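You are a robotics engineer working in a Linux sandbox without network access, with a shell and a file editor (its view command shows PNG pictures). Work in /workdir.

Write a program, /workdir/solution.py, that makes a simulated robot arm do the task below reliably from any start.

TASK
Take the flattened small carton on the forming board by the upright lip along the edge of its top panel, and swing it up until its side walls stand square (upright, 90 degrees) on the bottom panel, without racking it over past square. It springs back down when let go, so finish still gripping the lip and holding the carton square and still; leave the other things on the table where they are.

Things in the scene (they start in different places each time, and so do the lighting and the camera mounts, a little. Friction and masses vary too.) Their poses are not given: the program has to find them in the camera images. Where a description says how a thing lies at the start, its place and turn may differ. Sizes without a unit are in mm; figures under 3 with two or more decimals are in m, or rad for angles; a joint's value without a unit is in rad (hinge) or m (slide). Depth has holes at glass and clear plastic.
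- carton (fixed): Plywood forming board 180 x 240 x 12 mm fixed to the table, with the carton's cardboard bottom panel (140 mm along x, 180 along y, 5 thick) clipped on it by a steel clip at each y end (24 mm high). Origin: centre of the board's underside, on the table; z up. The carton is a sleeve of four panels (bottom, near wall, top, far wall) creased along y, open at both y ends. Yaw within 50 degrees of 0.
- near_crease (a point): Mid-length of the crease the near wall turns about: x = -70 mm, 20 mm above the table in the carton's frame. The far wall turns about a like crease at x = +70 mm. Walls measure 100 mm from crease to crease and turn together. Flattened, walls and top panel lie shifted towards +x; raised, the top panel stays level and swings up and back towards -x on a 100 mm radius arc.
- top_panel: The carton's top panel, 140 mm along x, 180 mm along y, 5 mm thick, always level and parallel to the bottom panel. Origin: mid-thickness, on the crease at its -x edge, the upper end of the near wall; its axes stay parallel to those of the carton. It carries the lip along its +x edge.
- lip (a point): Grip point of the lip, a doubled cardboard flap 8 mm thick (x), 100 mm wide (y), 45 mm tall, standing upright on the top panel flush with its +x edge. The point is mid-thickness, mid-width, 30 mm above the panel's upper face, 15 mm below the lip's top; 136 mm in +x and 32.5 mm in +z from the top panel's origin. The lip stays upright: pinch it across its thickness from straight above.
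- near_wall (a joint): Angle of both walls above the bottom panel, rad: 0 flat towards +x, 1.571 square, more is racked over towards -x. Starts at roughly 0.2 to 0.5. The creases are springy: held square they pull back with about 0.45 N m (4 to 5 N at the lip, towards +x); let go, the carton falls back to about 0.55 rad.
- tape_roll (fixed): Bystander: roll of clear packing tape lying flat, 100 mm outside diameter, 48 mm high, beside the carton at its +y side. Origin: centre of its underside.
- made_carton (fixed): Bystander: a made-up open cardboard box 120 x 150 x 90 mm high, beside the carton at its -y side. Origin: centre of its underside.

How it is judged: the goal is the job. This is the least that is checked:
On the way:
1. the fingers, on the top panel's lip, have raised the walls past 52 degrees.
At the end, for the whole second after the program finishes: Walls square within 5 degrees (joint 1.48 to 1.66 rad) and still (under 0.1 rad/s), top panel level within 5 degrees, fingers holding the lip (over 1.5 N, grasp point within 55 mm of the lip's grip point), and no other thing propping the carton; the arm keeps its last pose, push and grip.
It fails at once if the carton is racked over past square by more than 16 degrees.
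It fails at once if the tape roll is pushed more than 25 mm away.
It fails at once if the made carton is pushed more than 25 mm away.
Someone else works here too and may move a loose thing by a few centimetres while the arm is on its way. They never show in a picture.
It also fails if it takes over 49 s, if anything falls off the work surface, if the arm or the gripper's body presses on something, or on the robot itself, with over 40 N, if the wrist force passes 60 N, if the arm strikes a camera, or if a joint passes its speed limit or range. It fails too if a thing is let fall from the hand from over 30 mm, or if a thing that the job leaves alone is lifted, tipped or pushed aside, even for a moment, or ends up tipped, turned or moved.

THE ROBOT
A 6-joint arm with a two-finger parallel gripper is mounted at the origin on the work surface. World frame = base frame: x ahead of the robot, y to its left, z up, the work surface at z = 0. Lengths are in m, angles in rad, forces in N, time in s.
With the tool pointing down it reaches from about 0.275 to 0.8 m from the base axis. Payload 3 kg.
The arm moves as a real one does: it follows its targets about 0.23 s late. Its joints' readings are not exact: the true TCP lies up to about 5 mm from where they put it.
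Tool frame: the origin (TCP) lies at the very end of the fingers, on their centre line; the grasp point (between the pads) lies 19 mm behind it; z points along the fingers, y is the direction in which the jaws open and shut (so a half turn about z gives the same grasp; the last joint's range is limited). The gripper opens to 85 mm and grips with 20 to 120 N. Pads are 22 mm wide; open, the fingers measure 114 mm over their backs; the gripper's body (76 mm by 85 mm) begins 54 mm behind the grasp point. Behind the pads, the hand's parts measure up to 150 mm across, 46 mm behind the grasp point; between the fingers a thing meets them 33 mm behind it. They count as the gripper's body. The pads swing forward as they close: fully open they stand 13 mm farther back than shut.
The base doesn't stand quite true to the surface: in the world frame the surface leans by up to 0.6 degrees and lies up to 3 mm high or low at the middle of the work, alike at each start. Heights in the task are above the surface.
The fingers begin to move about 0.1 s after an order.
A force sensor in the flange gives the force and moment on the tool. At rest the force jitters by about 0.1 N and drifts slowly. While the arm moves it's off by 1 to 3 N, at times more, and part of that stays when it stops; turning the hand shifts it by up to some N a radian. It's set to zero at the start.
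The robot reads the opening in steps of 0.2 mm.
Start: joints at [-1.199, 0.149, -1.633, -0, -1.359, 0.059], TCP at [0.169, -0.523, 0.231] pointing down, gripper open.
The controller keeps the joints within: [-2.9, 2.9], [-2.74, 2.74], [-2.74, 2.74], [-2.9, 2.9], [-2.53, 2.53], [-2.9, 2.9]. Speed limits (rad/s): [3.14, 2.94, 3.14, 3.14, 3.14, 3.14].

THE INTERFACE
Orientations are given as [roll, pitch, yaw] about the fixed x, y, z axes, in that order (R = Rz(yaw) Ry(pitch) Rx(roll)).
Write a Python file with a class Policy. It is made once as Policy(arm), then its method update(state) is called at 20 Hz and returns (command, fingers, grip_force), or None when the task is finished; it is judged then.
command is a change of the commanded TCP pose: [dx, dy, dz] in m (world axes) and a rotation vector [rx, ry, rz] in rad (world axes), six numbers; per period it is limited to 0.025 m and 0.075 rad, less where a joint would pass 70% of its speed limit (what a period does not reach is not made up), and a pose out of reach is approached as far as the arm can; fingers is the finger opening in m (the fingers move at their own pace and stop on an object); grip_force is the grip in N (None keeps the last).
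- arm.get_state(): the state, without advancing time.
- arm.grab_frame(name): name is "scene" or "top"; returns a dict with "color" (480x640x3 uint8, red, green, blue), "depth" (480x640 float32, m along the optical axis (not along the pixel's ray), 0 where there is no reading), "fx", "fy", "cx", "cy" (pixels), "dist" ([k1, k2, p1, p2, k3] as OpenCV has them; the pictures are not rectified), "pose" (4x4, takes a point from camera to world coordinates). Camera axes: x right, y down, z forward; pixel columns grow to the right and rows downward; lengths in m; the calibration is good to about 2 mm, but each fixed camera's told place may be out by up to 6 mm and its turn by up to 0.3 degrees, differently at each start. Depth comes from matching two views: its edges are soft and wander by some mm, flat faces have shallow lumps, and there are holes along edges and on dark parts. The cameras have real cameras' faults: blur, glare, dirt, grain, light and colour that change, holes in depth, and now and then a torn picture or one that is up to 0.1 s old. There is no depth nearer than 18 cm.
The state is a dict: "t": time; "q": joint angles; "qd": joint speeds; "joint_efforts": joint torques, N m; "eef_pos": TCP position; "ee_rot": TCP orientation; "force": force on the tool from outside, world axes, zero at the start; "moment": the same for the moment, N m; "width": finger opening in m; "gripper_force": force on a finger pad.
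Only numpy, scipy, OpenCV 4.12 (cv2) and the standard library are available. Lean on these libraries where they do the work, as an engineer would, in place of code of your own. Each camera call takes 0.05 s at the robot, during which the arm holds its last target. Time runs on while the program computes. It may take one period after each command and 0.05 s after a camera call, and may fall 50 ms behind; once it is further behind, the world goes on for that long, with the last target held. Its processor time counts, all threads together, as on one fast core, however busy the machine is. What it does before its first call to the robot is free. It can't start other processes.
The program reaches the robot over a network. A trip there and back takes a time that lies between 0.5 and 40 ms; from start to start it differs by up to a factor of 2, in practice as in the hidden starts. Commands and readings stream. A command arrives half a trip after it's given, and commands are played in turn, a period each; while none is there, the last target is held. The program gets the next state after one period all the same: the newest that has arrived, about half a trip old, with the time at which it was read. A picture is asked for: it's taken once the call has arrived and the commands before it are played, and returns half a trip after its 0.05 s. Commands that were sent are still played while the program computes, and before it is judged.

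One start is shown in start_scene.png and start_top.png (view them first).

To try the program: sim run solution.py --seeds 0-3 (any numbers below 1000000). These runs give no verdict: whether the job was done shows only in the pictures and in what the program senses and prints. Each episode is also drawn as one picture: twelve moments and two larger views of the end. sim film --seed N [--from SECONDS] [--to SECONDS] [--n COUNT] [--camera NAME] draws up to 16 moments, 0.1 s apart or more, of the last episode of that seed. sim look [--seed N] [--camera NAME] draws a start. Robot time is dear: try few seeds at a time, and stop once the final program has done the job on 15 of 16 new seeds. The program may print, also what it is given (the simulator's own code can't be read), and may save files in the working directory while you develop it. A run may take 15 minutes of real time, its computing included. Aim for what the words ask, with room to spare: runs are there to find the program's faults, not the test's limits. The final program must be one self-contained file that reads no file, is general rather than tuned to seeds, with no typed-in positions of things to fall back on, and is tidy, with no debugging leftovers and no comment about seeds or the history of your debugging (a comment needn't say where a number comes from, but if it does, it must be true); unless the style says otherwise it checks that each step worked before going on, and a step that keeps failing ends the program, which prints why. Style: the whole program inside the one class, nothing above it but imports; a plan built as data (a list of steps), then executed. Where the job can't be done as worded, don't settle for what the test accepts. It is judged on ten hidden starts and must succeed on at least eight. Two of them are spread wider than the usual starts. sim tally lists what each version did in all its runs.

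View /workdir/start_scene.png

View /workdir/start_top.png

```bash
cd /workdir; ls -la; sim --help; sim run --help; sim look --help; sim film --help; python3 -c "import matplotlib; print('mpl')"; nproc
```

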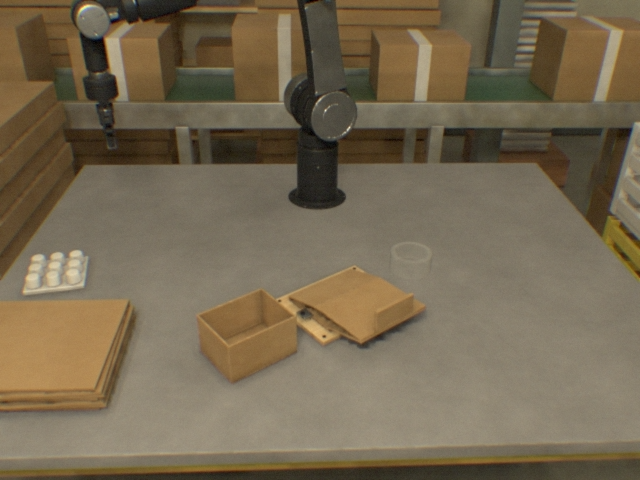

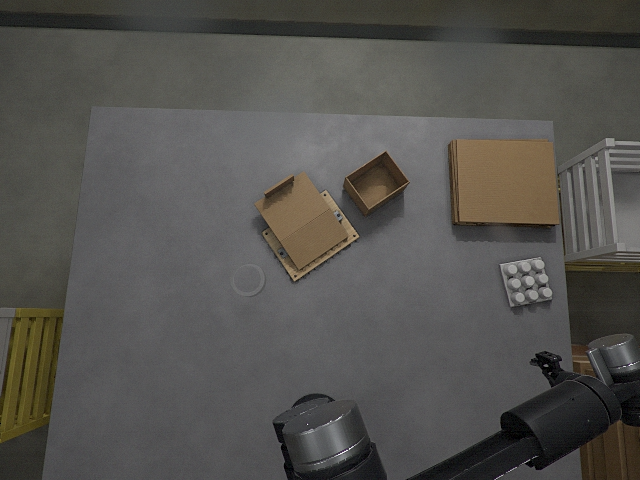

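```text
total 844
drwxr-xr-x  3 agent agent   4096 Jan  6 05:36 .
drwxr-xr-x 23 root  root    4096 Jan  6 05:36 ..
drwxr-xr-x  2 agent agent   4096 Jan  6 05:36 pics
-rw-r--r--  1 agent agent 394896 Jan  1  1970 start_scene.png
-rw-r--r--  1 agent agent 451937 Jan  1  1970 start_top.png
usage: sim [-h] {run,look,film,tally} ...

positional arguments:
  {run,look,film,tally}

options:
  -h, --help            show this help message and exit
usage: sim run [-h] [--seeds SEEDS] [--film] program

positional arguments:
  program

options:
  -h, --help     show this help message and exit
  --seeds SEEDS
  --film
usage: sim look [-h] [--seed SEED] [--camera CAMERA]

options:
  -h, --help       show this help message and exit
  --seed SEED
  --camera CAMERA
usage: sim film [-h] [--seed SEED] [--from START] [--to STOP] [--n N]
                [--camera CAMERA]

options:
  -h, --help       show this help message and exit
  --seed SEED
  --from START
  --to STOP
  --n N
  --camera CAMERA
4
Traceback (most recent call last):
  File "<string>", line 1, in <module>
    import matplotlib; print('mpl')
    ^^^^^^^^^^^^^^^^^
ModuleNotFoundError: No module named 'matplotlib'
```

```bash
cd /workdir; mkdir -p data; cat > cap.py <<'E'
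import numpy as np, pickle, time, os
class Policy:
    def __init__(s, arm):
        s.arm=arm
    def update(s, st):
        d={'st':st,'top':[s.arm.grab_frame('top') for _ in range(5)],'scene':[s.arm.grab_frame('scene') for _ in range(5)]}
        n='data/c%d.pkl'%(time.time()*1000)
        pickle.dump(d,open(n,'wb'))
        print(n, st)
        for c in('top','scene'):
            print({k:v for k,v in d[c][0].items() if k not in('color','depth')})
        return None
E
sim run cap.py --seeds 0-7 | cut -c1-400 | head -80; ls data pics
```

```text
seed 0: ran (1.97 s)
  peaks (forces smoothed over 0.04 s; joint_speed as a share of its limit): {'wrist_N': 0.03, 'joint_speed': 0.0}
  printed:
    data/c1799213794502.pkl {'t': 0.0, 'q': array([-1.19911876e+00,  1.49602483e-01, -1.63352542e+00,  8.13600416e-05,
           -1.35949676e+00,  5.88754719e-02]), 'qd': array([ 0.00034879, -0.00053161, -0.00183782, -0.000549  , -0.00105442,
           -0.00034093]), 'joint_efforts': array([ 2.79525543e-01, -2.52154850e+01,  2.01377513e+01, -7.36521461e-01,
           -3.02262117e-02,  2.41288061e-02]), 'eef_pos': array([ 0.16918926, -0.52307978,  0.2307611 ]), 'ee_rot': array([-3.14157398e+00,  1.03490399e-03, -1.25801133e+00]), 'force': array([0., 0., 0.]), 'moment': array([-5.76904774e-05, -8.11723448e-04,  4.91019955e-04]), 'gripper_force': 0.0, 'width': 0.085436}
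    {'fx': 414.6066666666666, 'fy': 414.6066666666666, 'cx': 319.5, 'cy': 239.5, 'dist': array([-0.,  0.,  0.,  0.,  0.]), 'pose': array([[-2.55012154e-02, -9.79625907e-01,  1.99205346e-01,
             2.97323165e-01],
           [-9.99674534e-01,  2.51326009e-02, -4.37924335e-03,
             3.29416511e-03],
           [-7.16528209e-04, -1.99252187e-01, -9.79947985e-01,
             1.23652576e+00],
           [ 0.00000000e+00,  0.00000000e+00,  0.00000000e+00,
             1.00000000e+00]])}
    {'fx': 614.5333333333333, 'fy': 614.5333333333333, 'cx': 326.0333333333333, 'cy': 254.4333333333333, 'dist': array([-0.0057,  0.    ,  0.    ,  0.    ,  0.    ]), 'pose': array([[ 0.06216573,  0.51246135, -0.85645711,  1.65104975],
           [ 0.99805586, -0.02808128,  0.05564121, -0.05876341],
           [ 0.00446356, -0.85825102, -0.51321075,  0.79576524],
           [ 0.        ,  0.        ,  0.        ,  1.        ]])}
seed 1: ran (2.07 s)
  peaks (forces smoothed over 0.04 s; joint_speed as a share of its limit): {'wrist_N': 0.03, 'joint_speed': 0.0}
  printed:
    data/c1799213794654.pkl {'t': 0.0, 'q': array([-1.19910738e+00,  1.49612913e-01, -1.63354129e+00,  7.00316180e-05,
           -1.35949355e+00,  5.89055749e-02]), 'qd': array([-5.07614283e-04,  7.20958935e-05, -1.65516214e-03, -8.51179396e-05,
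            1.32868579e-03,  7.39654284e-04]), 'joint_efforts': array([  0.29258344, -25.294446  ,  20.16755391,  -0.72757904,
             0.03631391,   0.05611708]), 'eef_pos': array([ 0.16918969, -0.52307341,  0.23074811]), 'ee_rot': array([-3.14158643e+00,  1.05729908e-03, -1.25802768e+00]), 'force': array([0., 0., 0.]), 'moment': array([0.00940834, 0.00627186, 0.00354516]), 'gripper_force': 0.0, 'width': 0.085436}
    {'fx': 414.6066666666666, 'fy': 414.6066666666666, 'cx': 319.5, 'cy': 239.5, 'dist': array([-0.,  0.,  0.,  0.,  0.]), 'pose': array([[-4.01012351e-02, -9.77518039e-01,  2.07003319e-01,
             2.80021790e-01],
           [-9.99164025e-01,  4.08775336e-02, -5.27455103e-04,
             1.38939186e-02],
           [-7.94618828e-03, -2.06851421e-01, -9.78340098e-01,
             1.25774003e+00],
           [ 0.00000000e+00,  0.00000000e+00,  0.00000000e+00,
             1.00000000e+00]])}
    {'fx': 614.5333333333333, 'fy': 614.5333333333333, 'cx': 326.0333333333333, 'cy': 254.4333333333333, 'dist': array([-0.0057,  0.    ,  0.    ,  0.    ,  0.    ]), 'pose': array([[ 0.0862453 ,  0.49423739, -0.86503824,  1.65347164],
           [ 0.99625254, -0.0370944 ,  0.07813372, -0.08022656],
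           [ 0.00652853, -0.86853521, -0.49558447,  0.75739301],
           [ 0.        ,  0.        ,  0.        ,  1.        ]])}
seed 2: ran (1.97 s)
  peaks (forces smoothed over 0.04 s; joint_speed as a share of its limit): {'wrist_N': 0.03, 'joint_speed': 0.0}
  printed:
    data/c1799213794715.pkl {'t': 0.0, 'q': array([-1.19909206e+00,  1.49613303e-01, -1.63353397e+00,  8.02987432e-05,
           -1.35950593e+00,  5.89147055e-02]), 'qd': array([-0.00066205, -0.00070112,  0.00018992,  0.00041325,  0.00072861,
           -0.00125156]), 'joint_efforts': array([ 2.79741861e-01, -2.53475245e+01,  2.01353981e+01, -7.37721871e-01,
           -2.47623747e-02, -4.33324233e-02]), 'eef_pos': array([ 0.16920033, -0.52306876,  0.230751  ]), 'ee_rot': array([-3.14157674e+00,  1.06333274e-03, -1.25802364e+00]), 'force': array([0., 0., 0.]), 'moment': array([-0.00014443,  0.00136683,  0.00103071]), 'gripper_force': 0.0, 'width': 0.085436}
    {'fx': 414.6066666666666, 'fy': 414.6066666666666, 'cx': 319.5, 'cy': 239.5, 'dist': array([-0.,  0.,  0.,  0.,  0.]), 'pose': array([[-0.10441674, -0.97369862,  0.20250469,  0.29150195],
           [-0.99452268,  0.10127246, -0.02585599,  0.03085597],
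           [ 0.0046678 , -0.20409531, -0.97893989,  1.2629167 ],
           [ 0.        ,  0.        ,  0.        ,  1.        ]])}
    {'fx': 614.5333333333333, 'fy': 614.5333333333333, 'cx': 326.0333333333333, 'cy': 254.4333333333333, 'dist': array([-0.0057,  0.    ,  0.    ,  0.    ,  0.    ]), 'pose': array([[ 0.05888268,  0.50694306, -0.85996603,  1.67021935],
           [ 0.99802964, -0.04859676,  0.03968863, -0.05262493],
           [-0.02167169, -0.86060856, -0.50880571,  0.7813403 ],
           [ 0.        ,  0.        ,  0.        ,  1.        ]])}
seed 3: ran (2.03 s)
  peaks (forces smoothed over 0.04 s; joint_speed as a share of its limit): {'wrist_N': 0.03, 'joint_speed': 0.0}
  printed:
    data/c1799213794159.pkl {'t': 0.0, 'q': array([-1.19910310e+00,  1.49611255e-01, -1.63354534e+00,  7.90053861e-05,
           -1.35947823e+00,  5.88995782e-02]), 'qd': array([-0.000866  ,  0.00047256, -0.00046209,  0.00065978, -0.00026645,
           -0.00096073]), 'joint_efforts': array([ 2.29343700e-01, -2.54367016e+01,  2.01218324e+01, -6.70166285e-01,
            3.65255667e-03, -8.59254945e-03]), 'eef_pos': array([ 0.16919568, -0.52307461,  0.23074658]), 'ee_rot': array([-3.14157690e+00,  1.04490973e-03, -1.25801928e+00]), 'force': array([0., 0., 0.]), 'moment': array([-0.00740666,  0.00116009,  0.00564628]), 'gripper_force': 0.0, 'width': 0.085436}
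    {'fx': 414.6066666666666, 'fy': 414.6066666666666, 'cx': 319.5, 'cy': 239.5, 'dist': array([-0.,  0.,  0.,  0.,  0.]), 'pose': array([[ 0.02299106, -0.98471207,  0.17266601,  0.30453997],
           [-0.99972313, -0.02178013,  0.00890468,  0.01405883],
           [-0.00500785, -0.17282293, -0.98494018,  1.26372246],
           [ 0.        ,  0.        ,  0.        ,  1.        ]])}
    {'fx': 614.5333333333333, 'fy': 614.5333333333333, 'cx': 326.0333333333333, 'cy': 254.4333333333333, 'dist': array([-0.0057,  0.    ,  0.    ,  0.    ,  0.    ]), 'pose': array([[ 0.06382315,  0.50934759, -0.85819091,  1.66945566],
           [ 0.99792471, -0.03992977,  0.05051623, -0.068064  ],
           [-0.00853705, -0.85963402, -0.51083899,  0.78264252],
           [ 0.        ,  0.        ,  0.        ,  1.        ]])}
seed 4: ran (2.02 s)
  peaks (forces smoothed over 0.04 s; joint_speed as a share of its limit): {'wrist_N': 0.03, 'joint_speed': 0.0}
  printed:
    data/c1799213800851.pkl {'t': 0.0, 'q': array([-1.19910470e+00,  1.49613393e-01, -1.63353719e+00,  8.81309980e-05,
           -1.35949117e+00,  5.88988024e-02]), 'qd': array([-4.05849306e-04,  1.47045024e-04, -9.49874966e-04, -5.86372790e-04,
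           -5.93394768e-04, -4.63439549e-05]), 'joint_efforts': array([  0.26924054, -25.394245  ,  20.12156267,  -0.71384279,
            -0.07861363,  -0.03290848]), 'eef_pos': array([ 0.16919718, -0.52307304,  0.23074898]), 'ee_rot': array([-3.14156841e+00,  1.05235037e-03, -1.25802202e+00]), 'force': array([0., 0., 0.]), 'moment': array([ 0.00131388, -0.0024574 ,  0.01149943]), 'gripper_force': 0.0, 'width': 0.085436}
    {'fx': 414.6066666666666, 'fy': 414.6066666666666, 'cx': 319.5, 'cy': 239.5, 'dist': array([-0.,  0.,  0.,  0.,  0.]), 'pose': array([[ 8.71742403e-02, -9.74300374e-01,  2.07700345e-01,
             2.81110703e-01],
           [-9.96184102e-01, -8.61428432e-02,  1.40230292e-02,
             7.95381327e-04],
           [ 4.22925567e-03, -2.08130228e-01, -9.78091980e-01,
data:
c1799213794159.pkl
c1799213794502.pkl
c1799213794654.pkl
c1799213794715.pkl
c1799213800851.pkl
c1799213801343.pkl
c1799213801392.pkl
c1799213801480.pkl

pics:
```

```bash
cd /workdir; cat > viz.py <<'E'
import numpy as np, pickle, glob, cv2
def cloud(f,depth):
    v,u=np.mgrid[:480,:640]
    p=np.stack([(u-f['cx'])/f['fx']*depth,(v-f['cy'])/f['fy']*depth,depth],-1)
    return p@f['pose'][:3,:3].T+f['pose'][:3,3]
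def proj(f,p):
    c=(np.array(p)-f['pose'][:3,3])@f['pose'][:3,:3]
    return int(c[0]/c[2]*f['fx']+f['cx']),int(c[1]/c[2]*f['fy']+f['cy'])
if __name__=='__main__':
  for cam in('top','scene'):
    rows=[]
    for n in sorted(glob.glob('data/c*.pkl')):
        d=pickle.load(open(n,'rb')); f=d[cam][0]
        P=cloud(f,f['depth']); u,v=proj(f,[.58,0,.03])
        h=cv2.applyColorMap(np.clip((P[...,2]+.01)/.14*255,0,255).astype('u1'),cv2.COLORMAP_TURBO); h[f['depth']==0]=0
        sl=np.s_[v-80:v+80,u-110:u+110] if cam=='top' else np.s_[v-100:v+100,u-137:u+138]
        rows.append(np.hstack([cv2.resize(x[sl],(440,320),interpolation=cv2.INTER_NEAREST) for x in (f['color'][...,::-1],h)]))
    cv2.imwrite(f'pics/{cam}.png',np.vstack([np.hstack(rows[i:i+2]) for i in range(0,8,2)]))
E
python3 viz.py
```

View /workdir/pics/top.png

View /workdir/pics/scene.png

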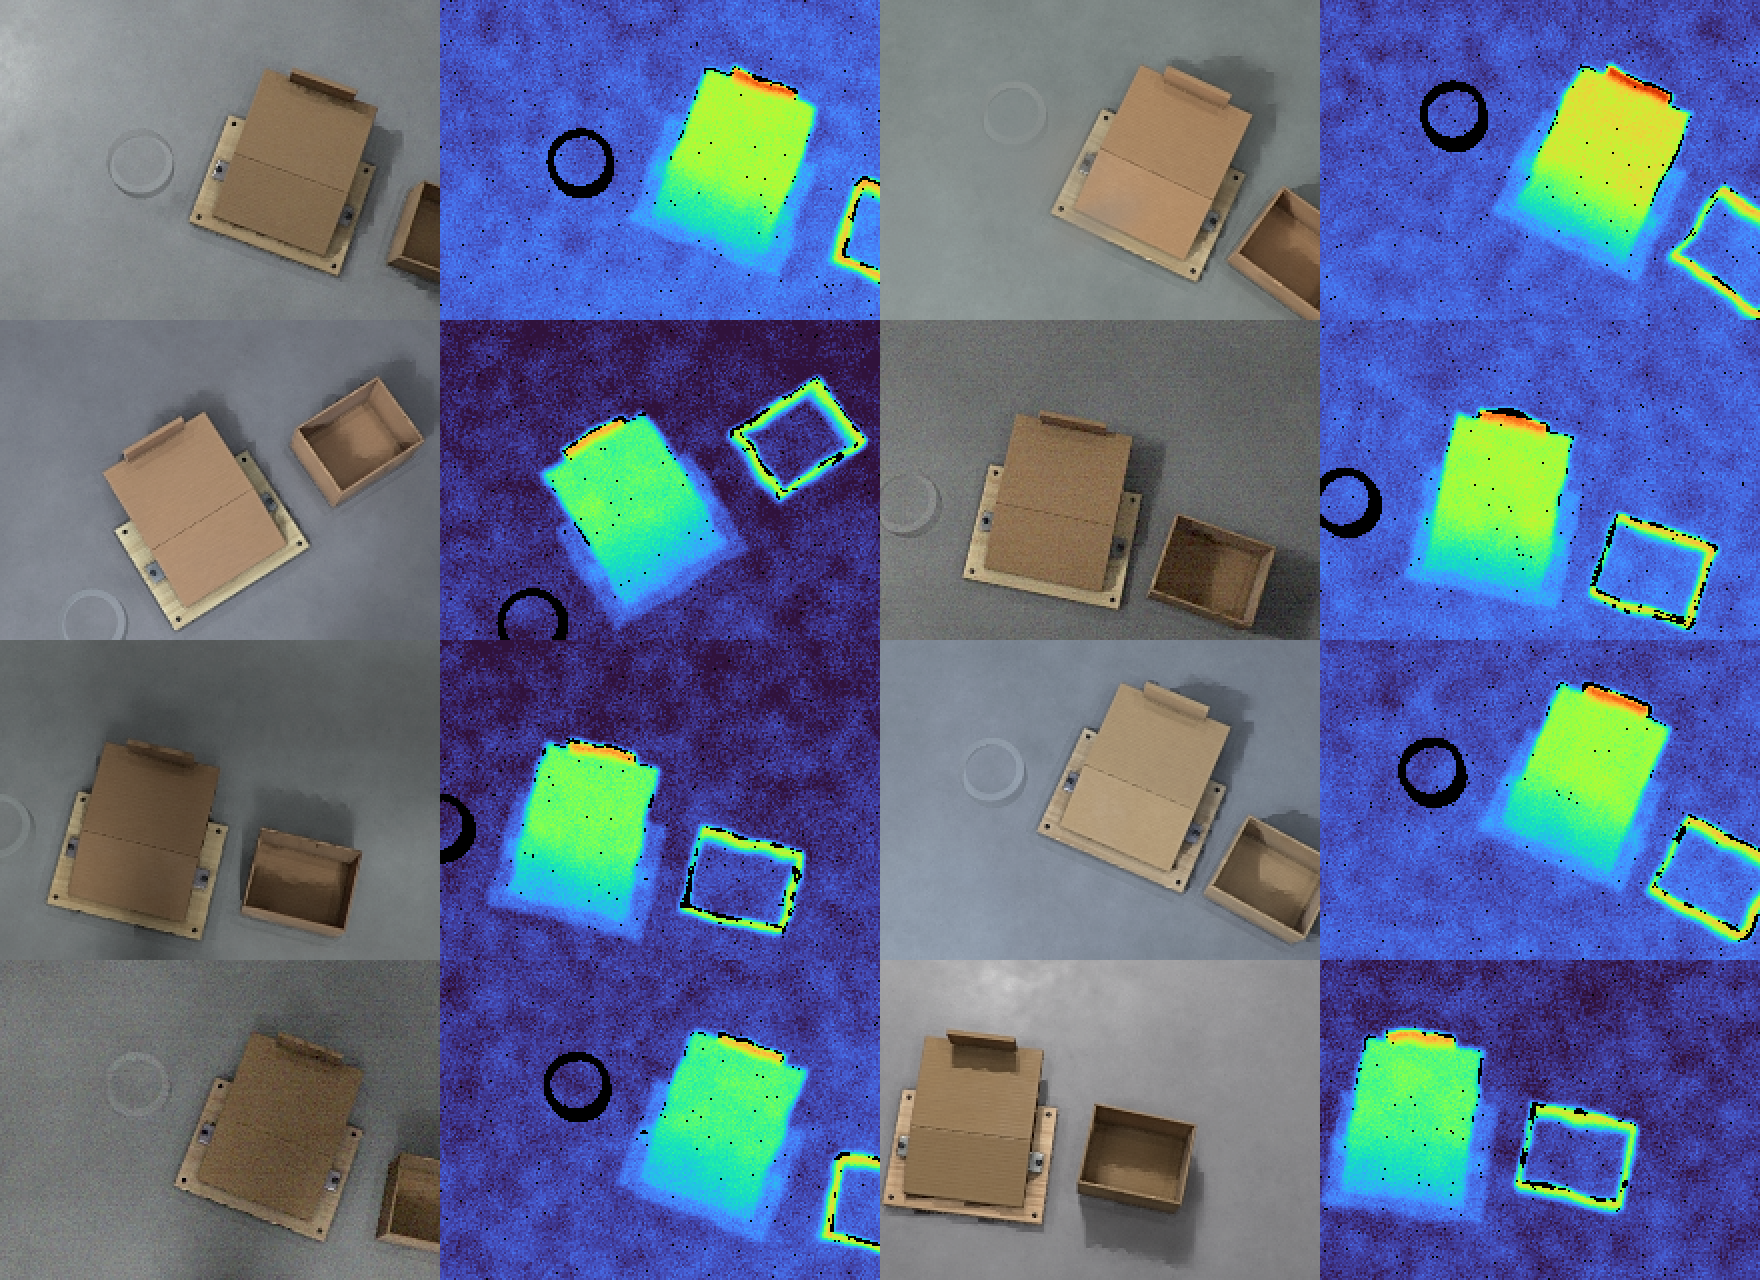

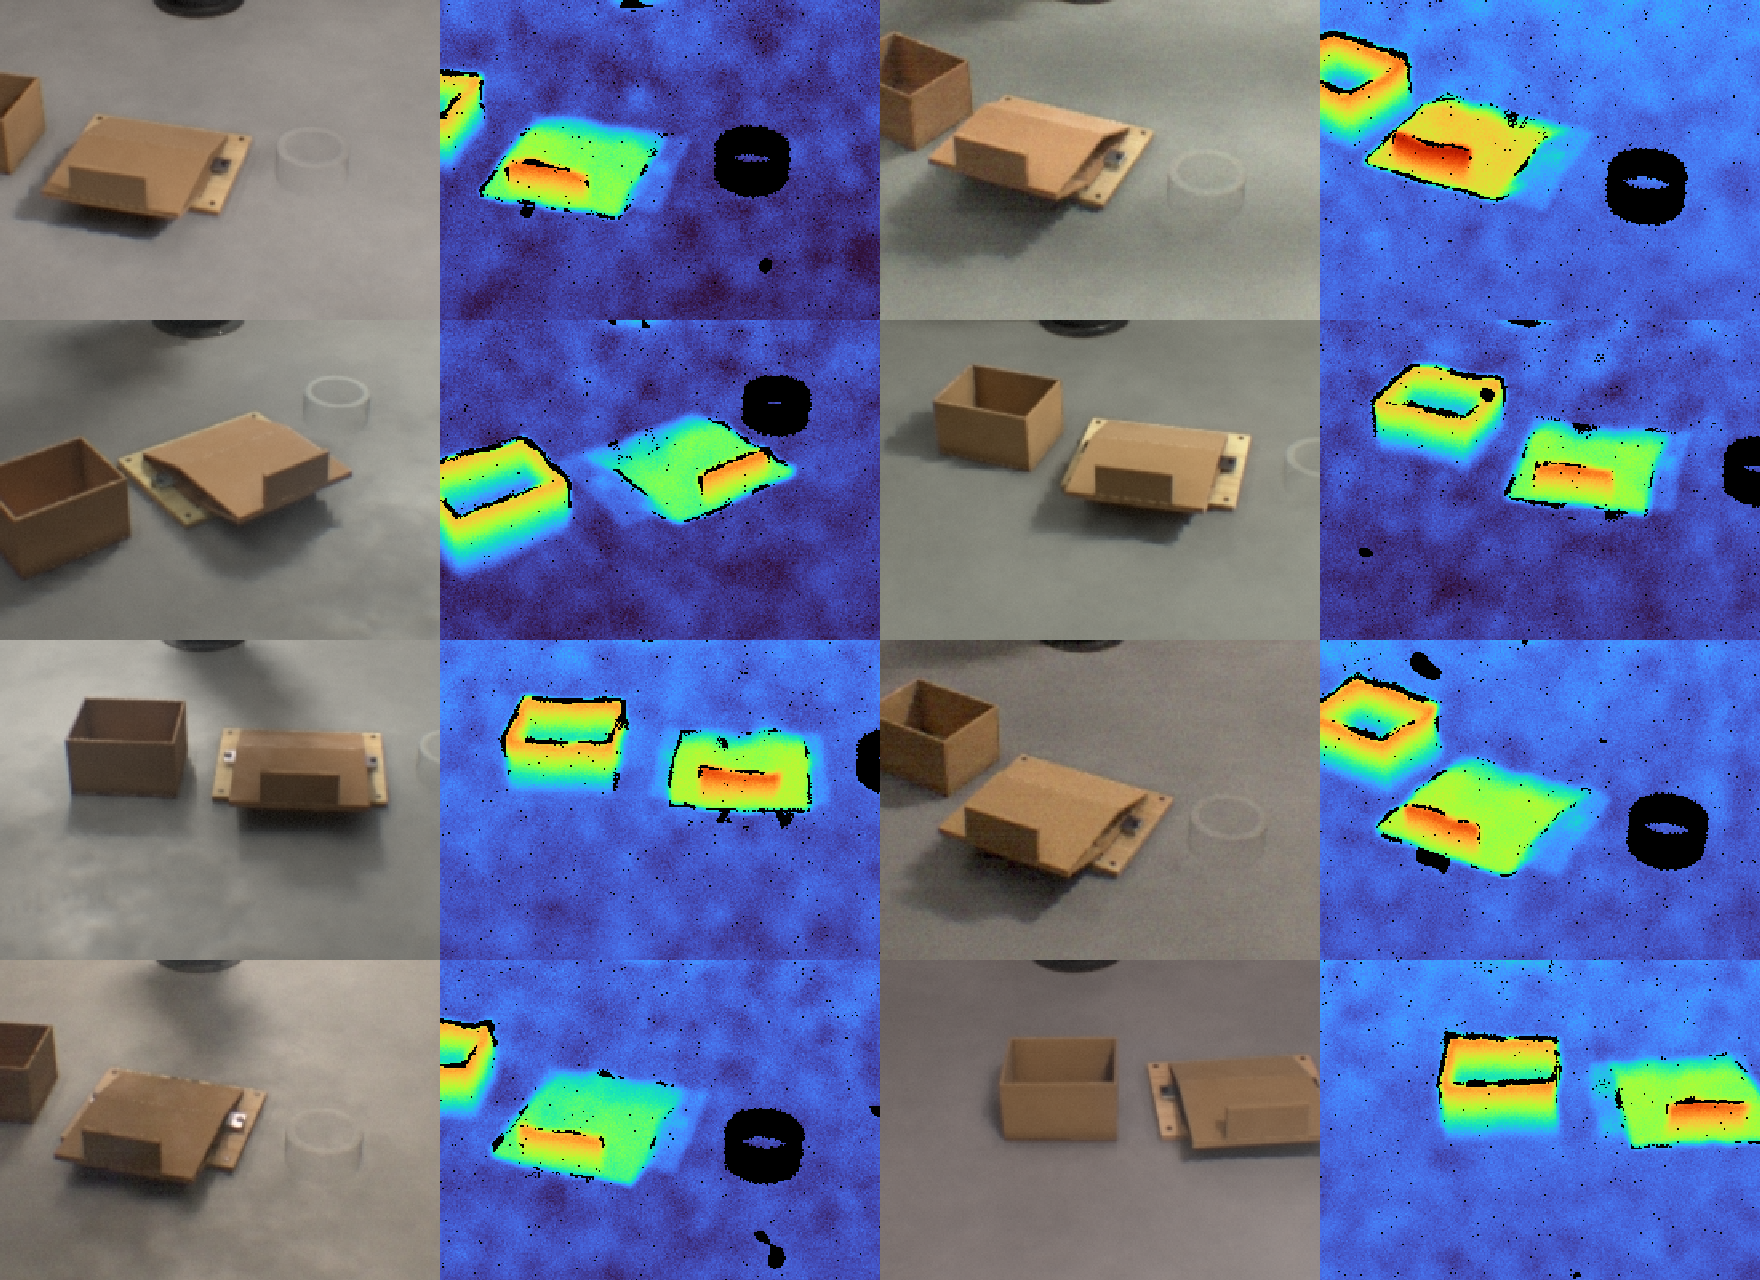

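```bash
cd /workdir; cat > solution.py <<'E'
import cv2
import numpy as np
from scipy import ndimage, optimize
from scipy.spatial.transform import Rotation


class Policy:
    """Finds the flattened carton, pinches its lip and swings the walls up square.

    A carton pose is (x, y, yaw, wall angle). Each step of the plan is a generator that
    yields once per control period and raises Failure when its check does not hold.
    """

    class Failure(Exception):
        pass

    DT = 0.05

    # Carton geometry in its own frame (m).
    WALL = 0.100
    CREASE_X, CREASE_Z = -0.070, 0.020
    PANEL_LENGTH, PANEL_HALF_WIDTH, PANEL_HALF_THICKNESS = 0.140, 0.090, 0.0025
    BOARD_HALF_X, BOARD_HALF_Y, BOARD_HEIGHT = 0.090, 0.120, 0.012
    LIP_X, LIP_GRIP_Z = 0.136, 0.0325
    LIP_THICKNESS, LIP_HALF_WIDTH, LIP_HEIGHT = 0.008, 0.050, 0.045
    SQUARE = np.pi / 2

    # Height map of the part of the table that is searched.
    CELL = 0.005
    MAP_LOW, MAP_HIGH = np.array([0.10, -0.60]), np.array([1.00, 0.60])
    TEMPLATE_RADIUS = 0.19

    def __init__(self, arm):
        self.arm = arm
        self.templates = self.make_templates()

    # ------------------------------------------------------------------ carton model

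    @staticmethod
    def axes(yaw):
        return Rotation.from_euler("z", yaw).as_matrix()

    def to_world(self, pose, points):
        return np.asarray(points) @ self.axes(pose[2]).T + [pose[0], pose[1], 0.0]

    def to_carton(self, pose, points):
        return (np.asarray(points) - [pose[0], pose[1], 0.0]) @ self.axes(pose[2])

    def panel_origin(self, angle):
        return np.array([self.CREASE_X + self.WALL * np.cos(angle), 0.0,
                         self.CREASE_Z + self.WALL * np.sin(angle)])

    def model_height(self, x, y, angle):
        """Height of the carton's upper surface over the points (x, y) of its own frame."""
        x0, _, z0 = self.panel_origin(angle)
        height = self.BOARD_HEIGHT * ((abs(x) < self.BOARD_HALF_X) & (abs(y) < self.BOARD_HALF_Y))
        sleeve = (abs(y) < self.PANEL_HALF_WIDTH) & (x > self.CREASE_X) & (x < x0 + self.PANEL_LENGTH)
        profile = np.interp(x, [self.CREASE_X, x0], [self.CREASE_Z, z0]) + self.PANEL_HALF_THICKNESS
        lip = (abs(y) < self.LIP_HALF_WIDTH) & (abs(x - x0 - self.LIP_X) < self.LIP_THICKNESS / 2)
        return np.where(sleeve, profile, height) + self.LIP_HEIGHT * lip

    def make_templates(self):
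        """Height maps of the carton, centred on its top panel's inner edge, with their masks."""
        half = round(self.TEMPLATE_RADIUS / self.CELL)
        gx, gy = np.mgrid[-half:half + 1, -half:half + 1] * self.CELL
        templates = []
        for yaw in np.radians(np.arange(-64, 65, 4)):
            for angle in (0.2, 0.35, 0.5, 0.65):
                x0 = self.panel_origin(angle)[0]
                x = gx * np.cos(yaw) + gy * np.sin(yaw) + x0
                y = gy * np.cos(yaw) - gx * np.sin(yaw)
                height = cv2.GaussianBlur(self.model_height(x, y, angle), (0, 0), 1.0)
                mask = (abs(y) < self.BOARD_HALF_Y) & (x > -0.11) & (x < x0 + self.PANEL_LENGTH + 0.03)
                templates.append((yaw, angle, height.astype(np.float32), mask.astype(np.float32)))
        return templates

    def outline(self, angle):
        """Points on the edges seen from above, and the edges' directions, in the carton's frame."""
        x0, _, z0 = self.panel_origin(angle)
        x1, top = x0 + self.PANEL_LENGTH, z0 + self.PANEL_HALF_THICKNESS
        w, bx, by, bz = self.PANEL_HALF_WIDTH, self.BOARD_HALF_X, self.BOARD_HALF_Y, self.BOARD_HEIGHT
        lip_w, lip_z = self.LIP_HALF_WIDTH, top + self.LIP_HEIGHT
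        edges = [((-bx, -by, bz), (-bx, by, bz)), ((x1, -lip_w, lip_z), (x1, lip_w, lip_z))]
        for side in (-1, 1):
            edges += [((x0, side * w, z0), (x1, side * w, z0)),
                      ((self.CREASE_X, side * w, self.CREASE_Z), (x0, side * w, z0)),
                      ((x1, side * w, top), (x1, side * (lip_w + 0.01), top)),
                      ((-bx, side * by, bz), (bx, side * by, bz))]
        points, directions = [], []
        for a, b in np.array(edges):
            length = np.linalg.norm(b - a)
            count = round(length / 0.004)
            points.append(np.linspace(a, b, count))
            directions.append(np.tile((b - a) / length, (count, 1)))
        return np.vstack(points), np.vstack(directions)

    # ------------------------------------------------------------------ vision

    def capture(self, name, count=3):
        """Median of a few frames as a view: colour, and points with z measured from the table."""
        frames = [self.arm.grab_frame(name) for _ in range(count)]
        frame = frames[-1]
        matrix = np.array([[frame["fx"], 0, frame["cx"]], [0, frame["fy"], frame["cy"]], [0, 0, 1]])
        colour = np.sort([f["color"] for f in frames], axis=0)[count // 2]
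        depth = np.sort([f["depth"] for f in frames], axis=0)[count // 2]
        rows, cols = np.nonzero(depth > 0)
        pixels = np.column_stack([cols, rows]).astype(np.float32)[:, None]
        rays = cv2.undistortPoints(pixels, matrix, np.asarray(frame["dist"]))[:, 0]
        offsets = np.column_stack([rays, np.ones(len(rays))]) * depth[rows, cols, None] @ frame["pose"][:3, :3].T
        eye = frame["pose"][:3, 3]
        points = eye + offsets
        points = points[np.all((points[:, :2] > self.MAP_LOW) & (points[:, :2] < self.MAP_HIGH), axis=1)]
        return {"colour": colour, "points": self.level(points, eye), "matrix": matrix,
                "dist": np.asarray(frame["dist"]), "pose": frame["pose"]}

    def level(self, points, eye):
        """Takes out the depth bias: slides the points along their rays until the table is at z = 0."""
        def basis(p):
            return np.column_stack([np.ones(len(p)), p[:, 0], p[:, 1]])

        sample = points[abs(points[:, 2]) < 0.035][::7]
        if len(sample) < 500:
            raise self.Failure("the table is not in the depth picture")
        plane = np.array([np.median(sample[:, 2]), 0.0, 0.0])
        for band in (0.015, 0.008, 0.006):
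            table = sample[abs(sample[:, 2] - basis(sample) @ plane) < band]
            plane = np.linalg.lstsq(basis(table), table[:, 2], rcond=None)[0]
        return eye + (points - eye) * (eye[2] / (eye[2] - basis(points) @ plane))[:, None]

    @staticmethod
    def project(view, points):
        local = (points - view["pose"][:3, 3]) @ view["pose"][:3, :3]
        return cv2.projectPoints(local, np.zeros(3), np.zeros(3), view["matrix"], view["dist"])[0][:, 0]

    def match_template(self, view):
        """Rough carton pose from the height map, and the match's rms height error."""
        points = view["points"][view["points"][:, 2] < 0.2]
        shape = np.round((self.MAP_HIGH - self.MAP_LOW) / self.CELL).astype(int) + 1
        cells = np.round((points[:, :2] - self.MAP_LOW) / self.CELL).astype(int)
        cells = np.ravel_multi_index(np.clip(cells, 0, shape - 1).T, shape)
        count = np.bincount(cells, minlength=shape.prod())
        heights = np.bincount(cells, points[:, 2], shape.prod()) / np.maximum(count, 1)
        heights = heights.reshape(shape).astype(np.float32)
        best = (np.inf, None)
        for yaw, angle, template, mask in self.templates:
            error, _, (col, row), _ = cv2.minMaxLoc(cv2.matchTemplate(heights, template, cv2.TM_SQDIFF, mask=mask))
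            error = np.sqrt(max(error, 0.0) / mask.sum())
            if error < best[0]:
                centre = self.MAP_LOW + np.array([row, col]) * self.CELL + self.TEMPLATE_RADIUS
                origin = centre - self.axes(yaw)[:2, 0] * self.panel_origin(angle)[0]
                best = (error, np.array([*origin, yaw, angle]))
        return best[1], best[0]

    def angle_from_height(self, view, pose):
        """Wall angle of the flattened carton, from the height of its top panel."""
        x, y, z = (self.to_carton(pose, view["points"]) - self.panel_origin(pose[3])).T
        on_panel = (x > 0.015) & (x < 0.11) & (abs(y) < 0.07) & (abs(z) < 0.025)
        if on_panel.sum() < 100:
            raise self.Failure("the top panel is not in the depth picture")
        rise = np.median(z[on_panel]) - self.PANEL_HALF_THICKNESS
        return np.arcsin(np.clip(np.sin(pose[3]) + rise / self.WALL, 0.0, 1.0))

    def fit_outline(self, view, pose):
        """Refines place and yaw by laying the model's outline on the picture's colour edges."""
        logs = np.log(cv2.GaussianBlur(view["colour"].astype(np.float32), (0, 0), 1.0) + 8.0)
        image = np.dstack([logs[..., 0] - logs[..., 2], 0.25 * logs[..., 1]])
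        points, directions = self.outline(pose[3])
        pixels = self.project(view, self.to_world(pose, points))
        along = self.project(view, self.to_world(pose, points + 0.001 * directions)) - pixels
        across = along[:, ::-1] * [1, -1] / np.linalg.norm(along, axis=1, keepdims=True)

        def sample(at):
            return np.array([ndimage.map_coordinates(image[..., c], at.T[::-1], order=1) for c in (0, 1)])

        def cost(change):
            at = self.project(view, self.to_world(pose[:3] + change, points))
            return -np.sqrt(np.linalg.norm(sample(at + across) - sample(at - across), axis=0)).mean()

        span = np.array([0.010, 0.010, 0.06])
        change = optimize.brute(cost, list(zip(-span, span)), Ns=7, finish=None)
        simplex = change + np.vstack([np.zeros(3), np.diag(span / 4)])
        change = optimize.minimize(cost, change, method="Nelder-Mead",
                                   options={"initial_simplex": simplex, "xatol": 1e-4}).x
        return pose + [*change, 0.0]
E
cat > off.py <<'E'
import numpy as np,pickle,glob,cv2,time
from solution import Policy
np.set_printoptions(precision=4,suppress=True)
class A:
    def grab_frame(s,n): s.i+=1; return s.d[n][s.i%5]
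a=A(); a.i=0; p=Policy(a); rows=[]
for n in sorted(glob.glob('data/c*.pkl')):
    a.d=pickle.load(open(n,'rb'))
    t=time.process_time(); T=p.capture('top'); S=p.capture('scene'); t1=time.process_time()
    q,e=p.match_template(T); t2=time.process_time()
    at,as_=p.angle_from_height(T,q),p.angle_from_height(S,q)
    r=q.copy(); r[3]=(at+as_)/2
    r=p.fit_outline(T,r); t3=time.process_time()
    r2=p.fit_outline(T,r); rs=p.fit_outline(S,r)
    print(q,round(e,4),np.array([at,as_]),r,r2-r,rs-r,np.array([t1-t,t2-t1,t3-t2]))
    ims=[]
    for V,k in((T,r),(S,rs)):
        px=p.project(V,p.to_world(k,p.outline(k[3])[0])); c=px.mean(0).astype(int)
        im=cv2.resize(V['colour'][c[1]-70:c[1]+70,c[0]-80:c[0]+80,::-1],None,fx=3,fy=3,interpolation=cv2.INTER_CUBIC)
        for u in ((px-c+[80,70]+.5)*3-.5): cv2.circle(im,tuple(np.round(u).astype(int)),1,(0,255,0),-1)
        ims.append(im)
    rows.append(np.hstack(ims))
cv2.imwrite('pics/fit.png',np.vstack([np.hstack(rows[i:i+2]) for i in range(0,8,2)]))
E
python3 off.py
```

View /workdir/pics/fit.png

```text
[ 0.5425 -0.0968 -0.3491  0.35  ] 0.0083 [0.3429 0.3484] [ 0.535  -0.0951 -0.33    0.3456] [0. 0. 0. 0.] [ 0.0026  0.0045 -0.0147  0.    ] [0.4511 0.6184 0.2379]
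[ 0.5393 -0.0717 -0.4887  0.5   ] 0.0098 [0.4738 0.4891] [ 0.5332 -0.0694 -0.4719  0.4815] [-0.      0.      0.0002  0.    ] [-0.0193  0.0049 -0.0303  0.    ] [0.3675 0.6335 0.2352]
[0.5047 0.0173 0.5585 0.35  ] 0.0072 [0.3134 0.3115] [0.4967 0.0177 0.5171 0.3125] [-0.     -0.     -0.0002  0.    ] [ 0.0111 -0.0057 -0.0106  0.    ] [0.3585 0.6365 0.2236]
[ 0.512   0.0816 -0.2793  0.35  ] 0.0076 [0.3438 0.3336] [ 0.5086  0.0832 -0.3068  0.3387] [-0.      0.     -0.0003  0.    ] [-0.0059  0.0062  0.0062  0.    ] [0.3696 0.6194 0.2519]
[ 0.4813  0.1233 -0.1396  0.35  ] 0.0079 [0.3473 0.3789] [ 0.4742  0.1192 -0.1464  0.3631] [-0.      0.     -0.0002  0.    ] [-0.0078  0.0016  0.0064  0.    ] [0.3523 0.5807 0.2294]
[ 0.5747 -0.0423 -0.5585  0.35  ] 0.008 [0.3476 0.3361] [ 0.5679 -0.0442 -0.5165  0.3418] [ 0. -0. -0.  0.] [-0.002  -0.0014 -0.0179  0.    ] [0.3523 0.6245 0.2187]
[ 0.5337 -0.0754 -0.3491  0.2   ] 0.0073 [0.2356 0.243 ] [ 0.5273 -0.0718 -0.3444  0.2393] [0. 0. 0. 0.] [ 0.0084  0.0003 -0.0091  0.    ] [0.3629 0.6286 0.2219]
[ 0.5161  0.1967 -0.0698  0.35  ] 0.0091 [0.3049 0.2965] [ 0.508   0.1923 -0.0165  0.3007] [-0.     -0.      0.0004  0.    ] [-0.0055  0.0073 -0.0097  0.    ] [0.3863 0.6218 0.2139]
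```

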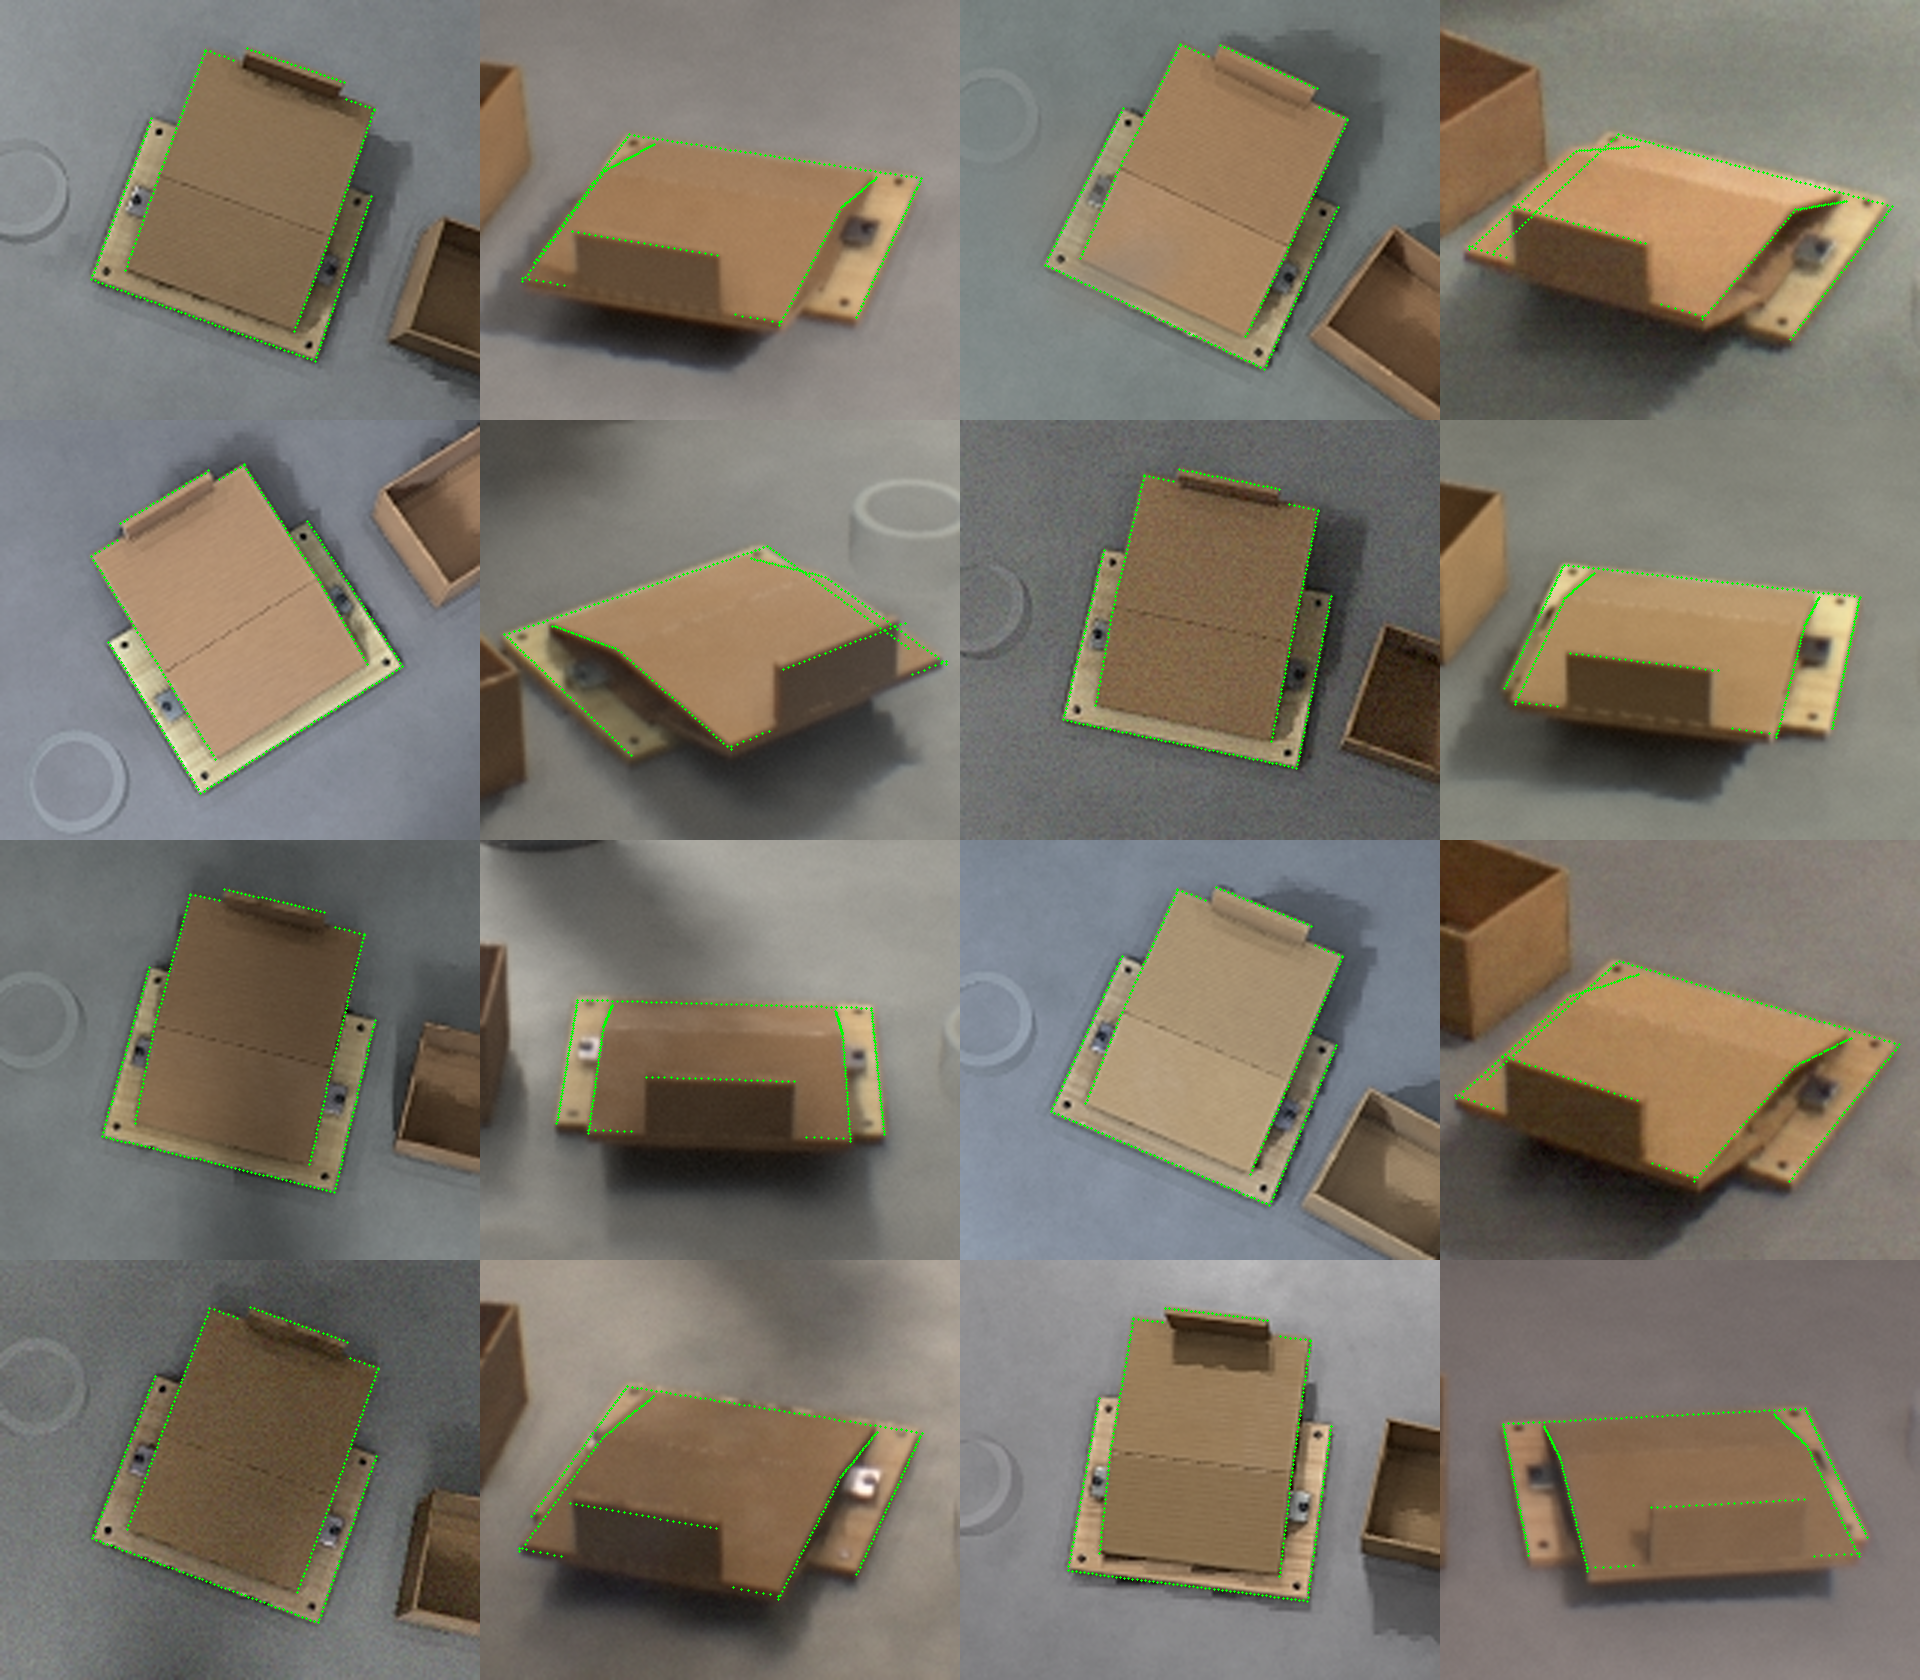

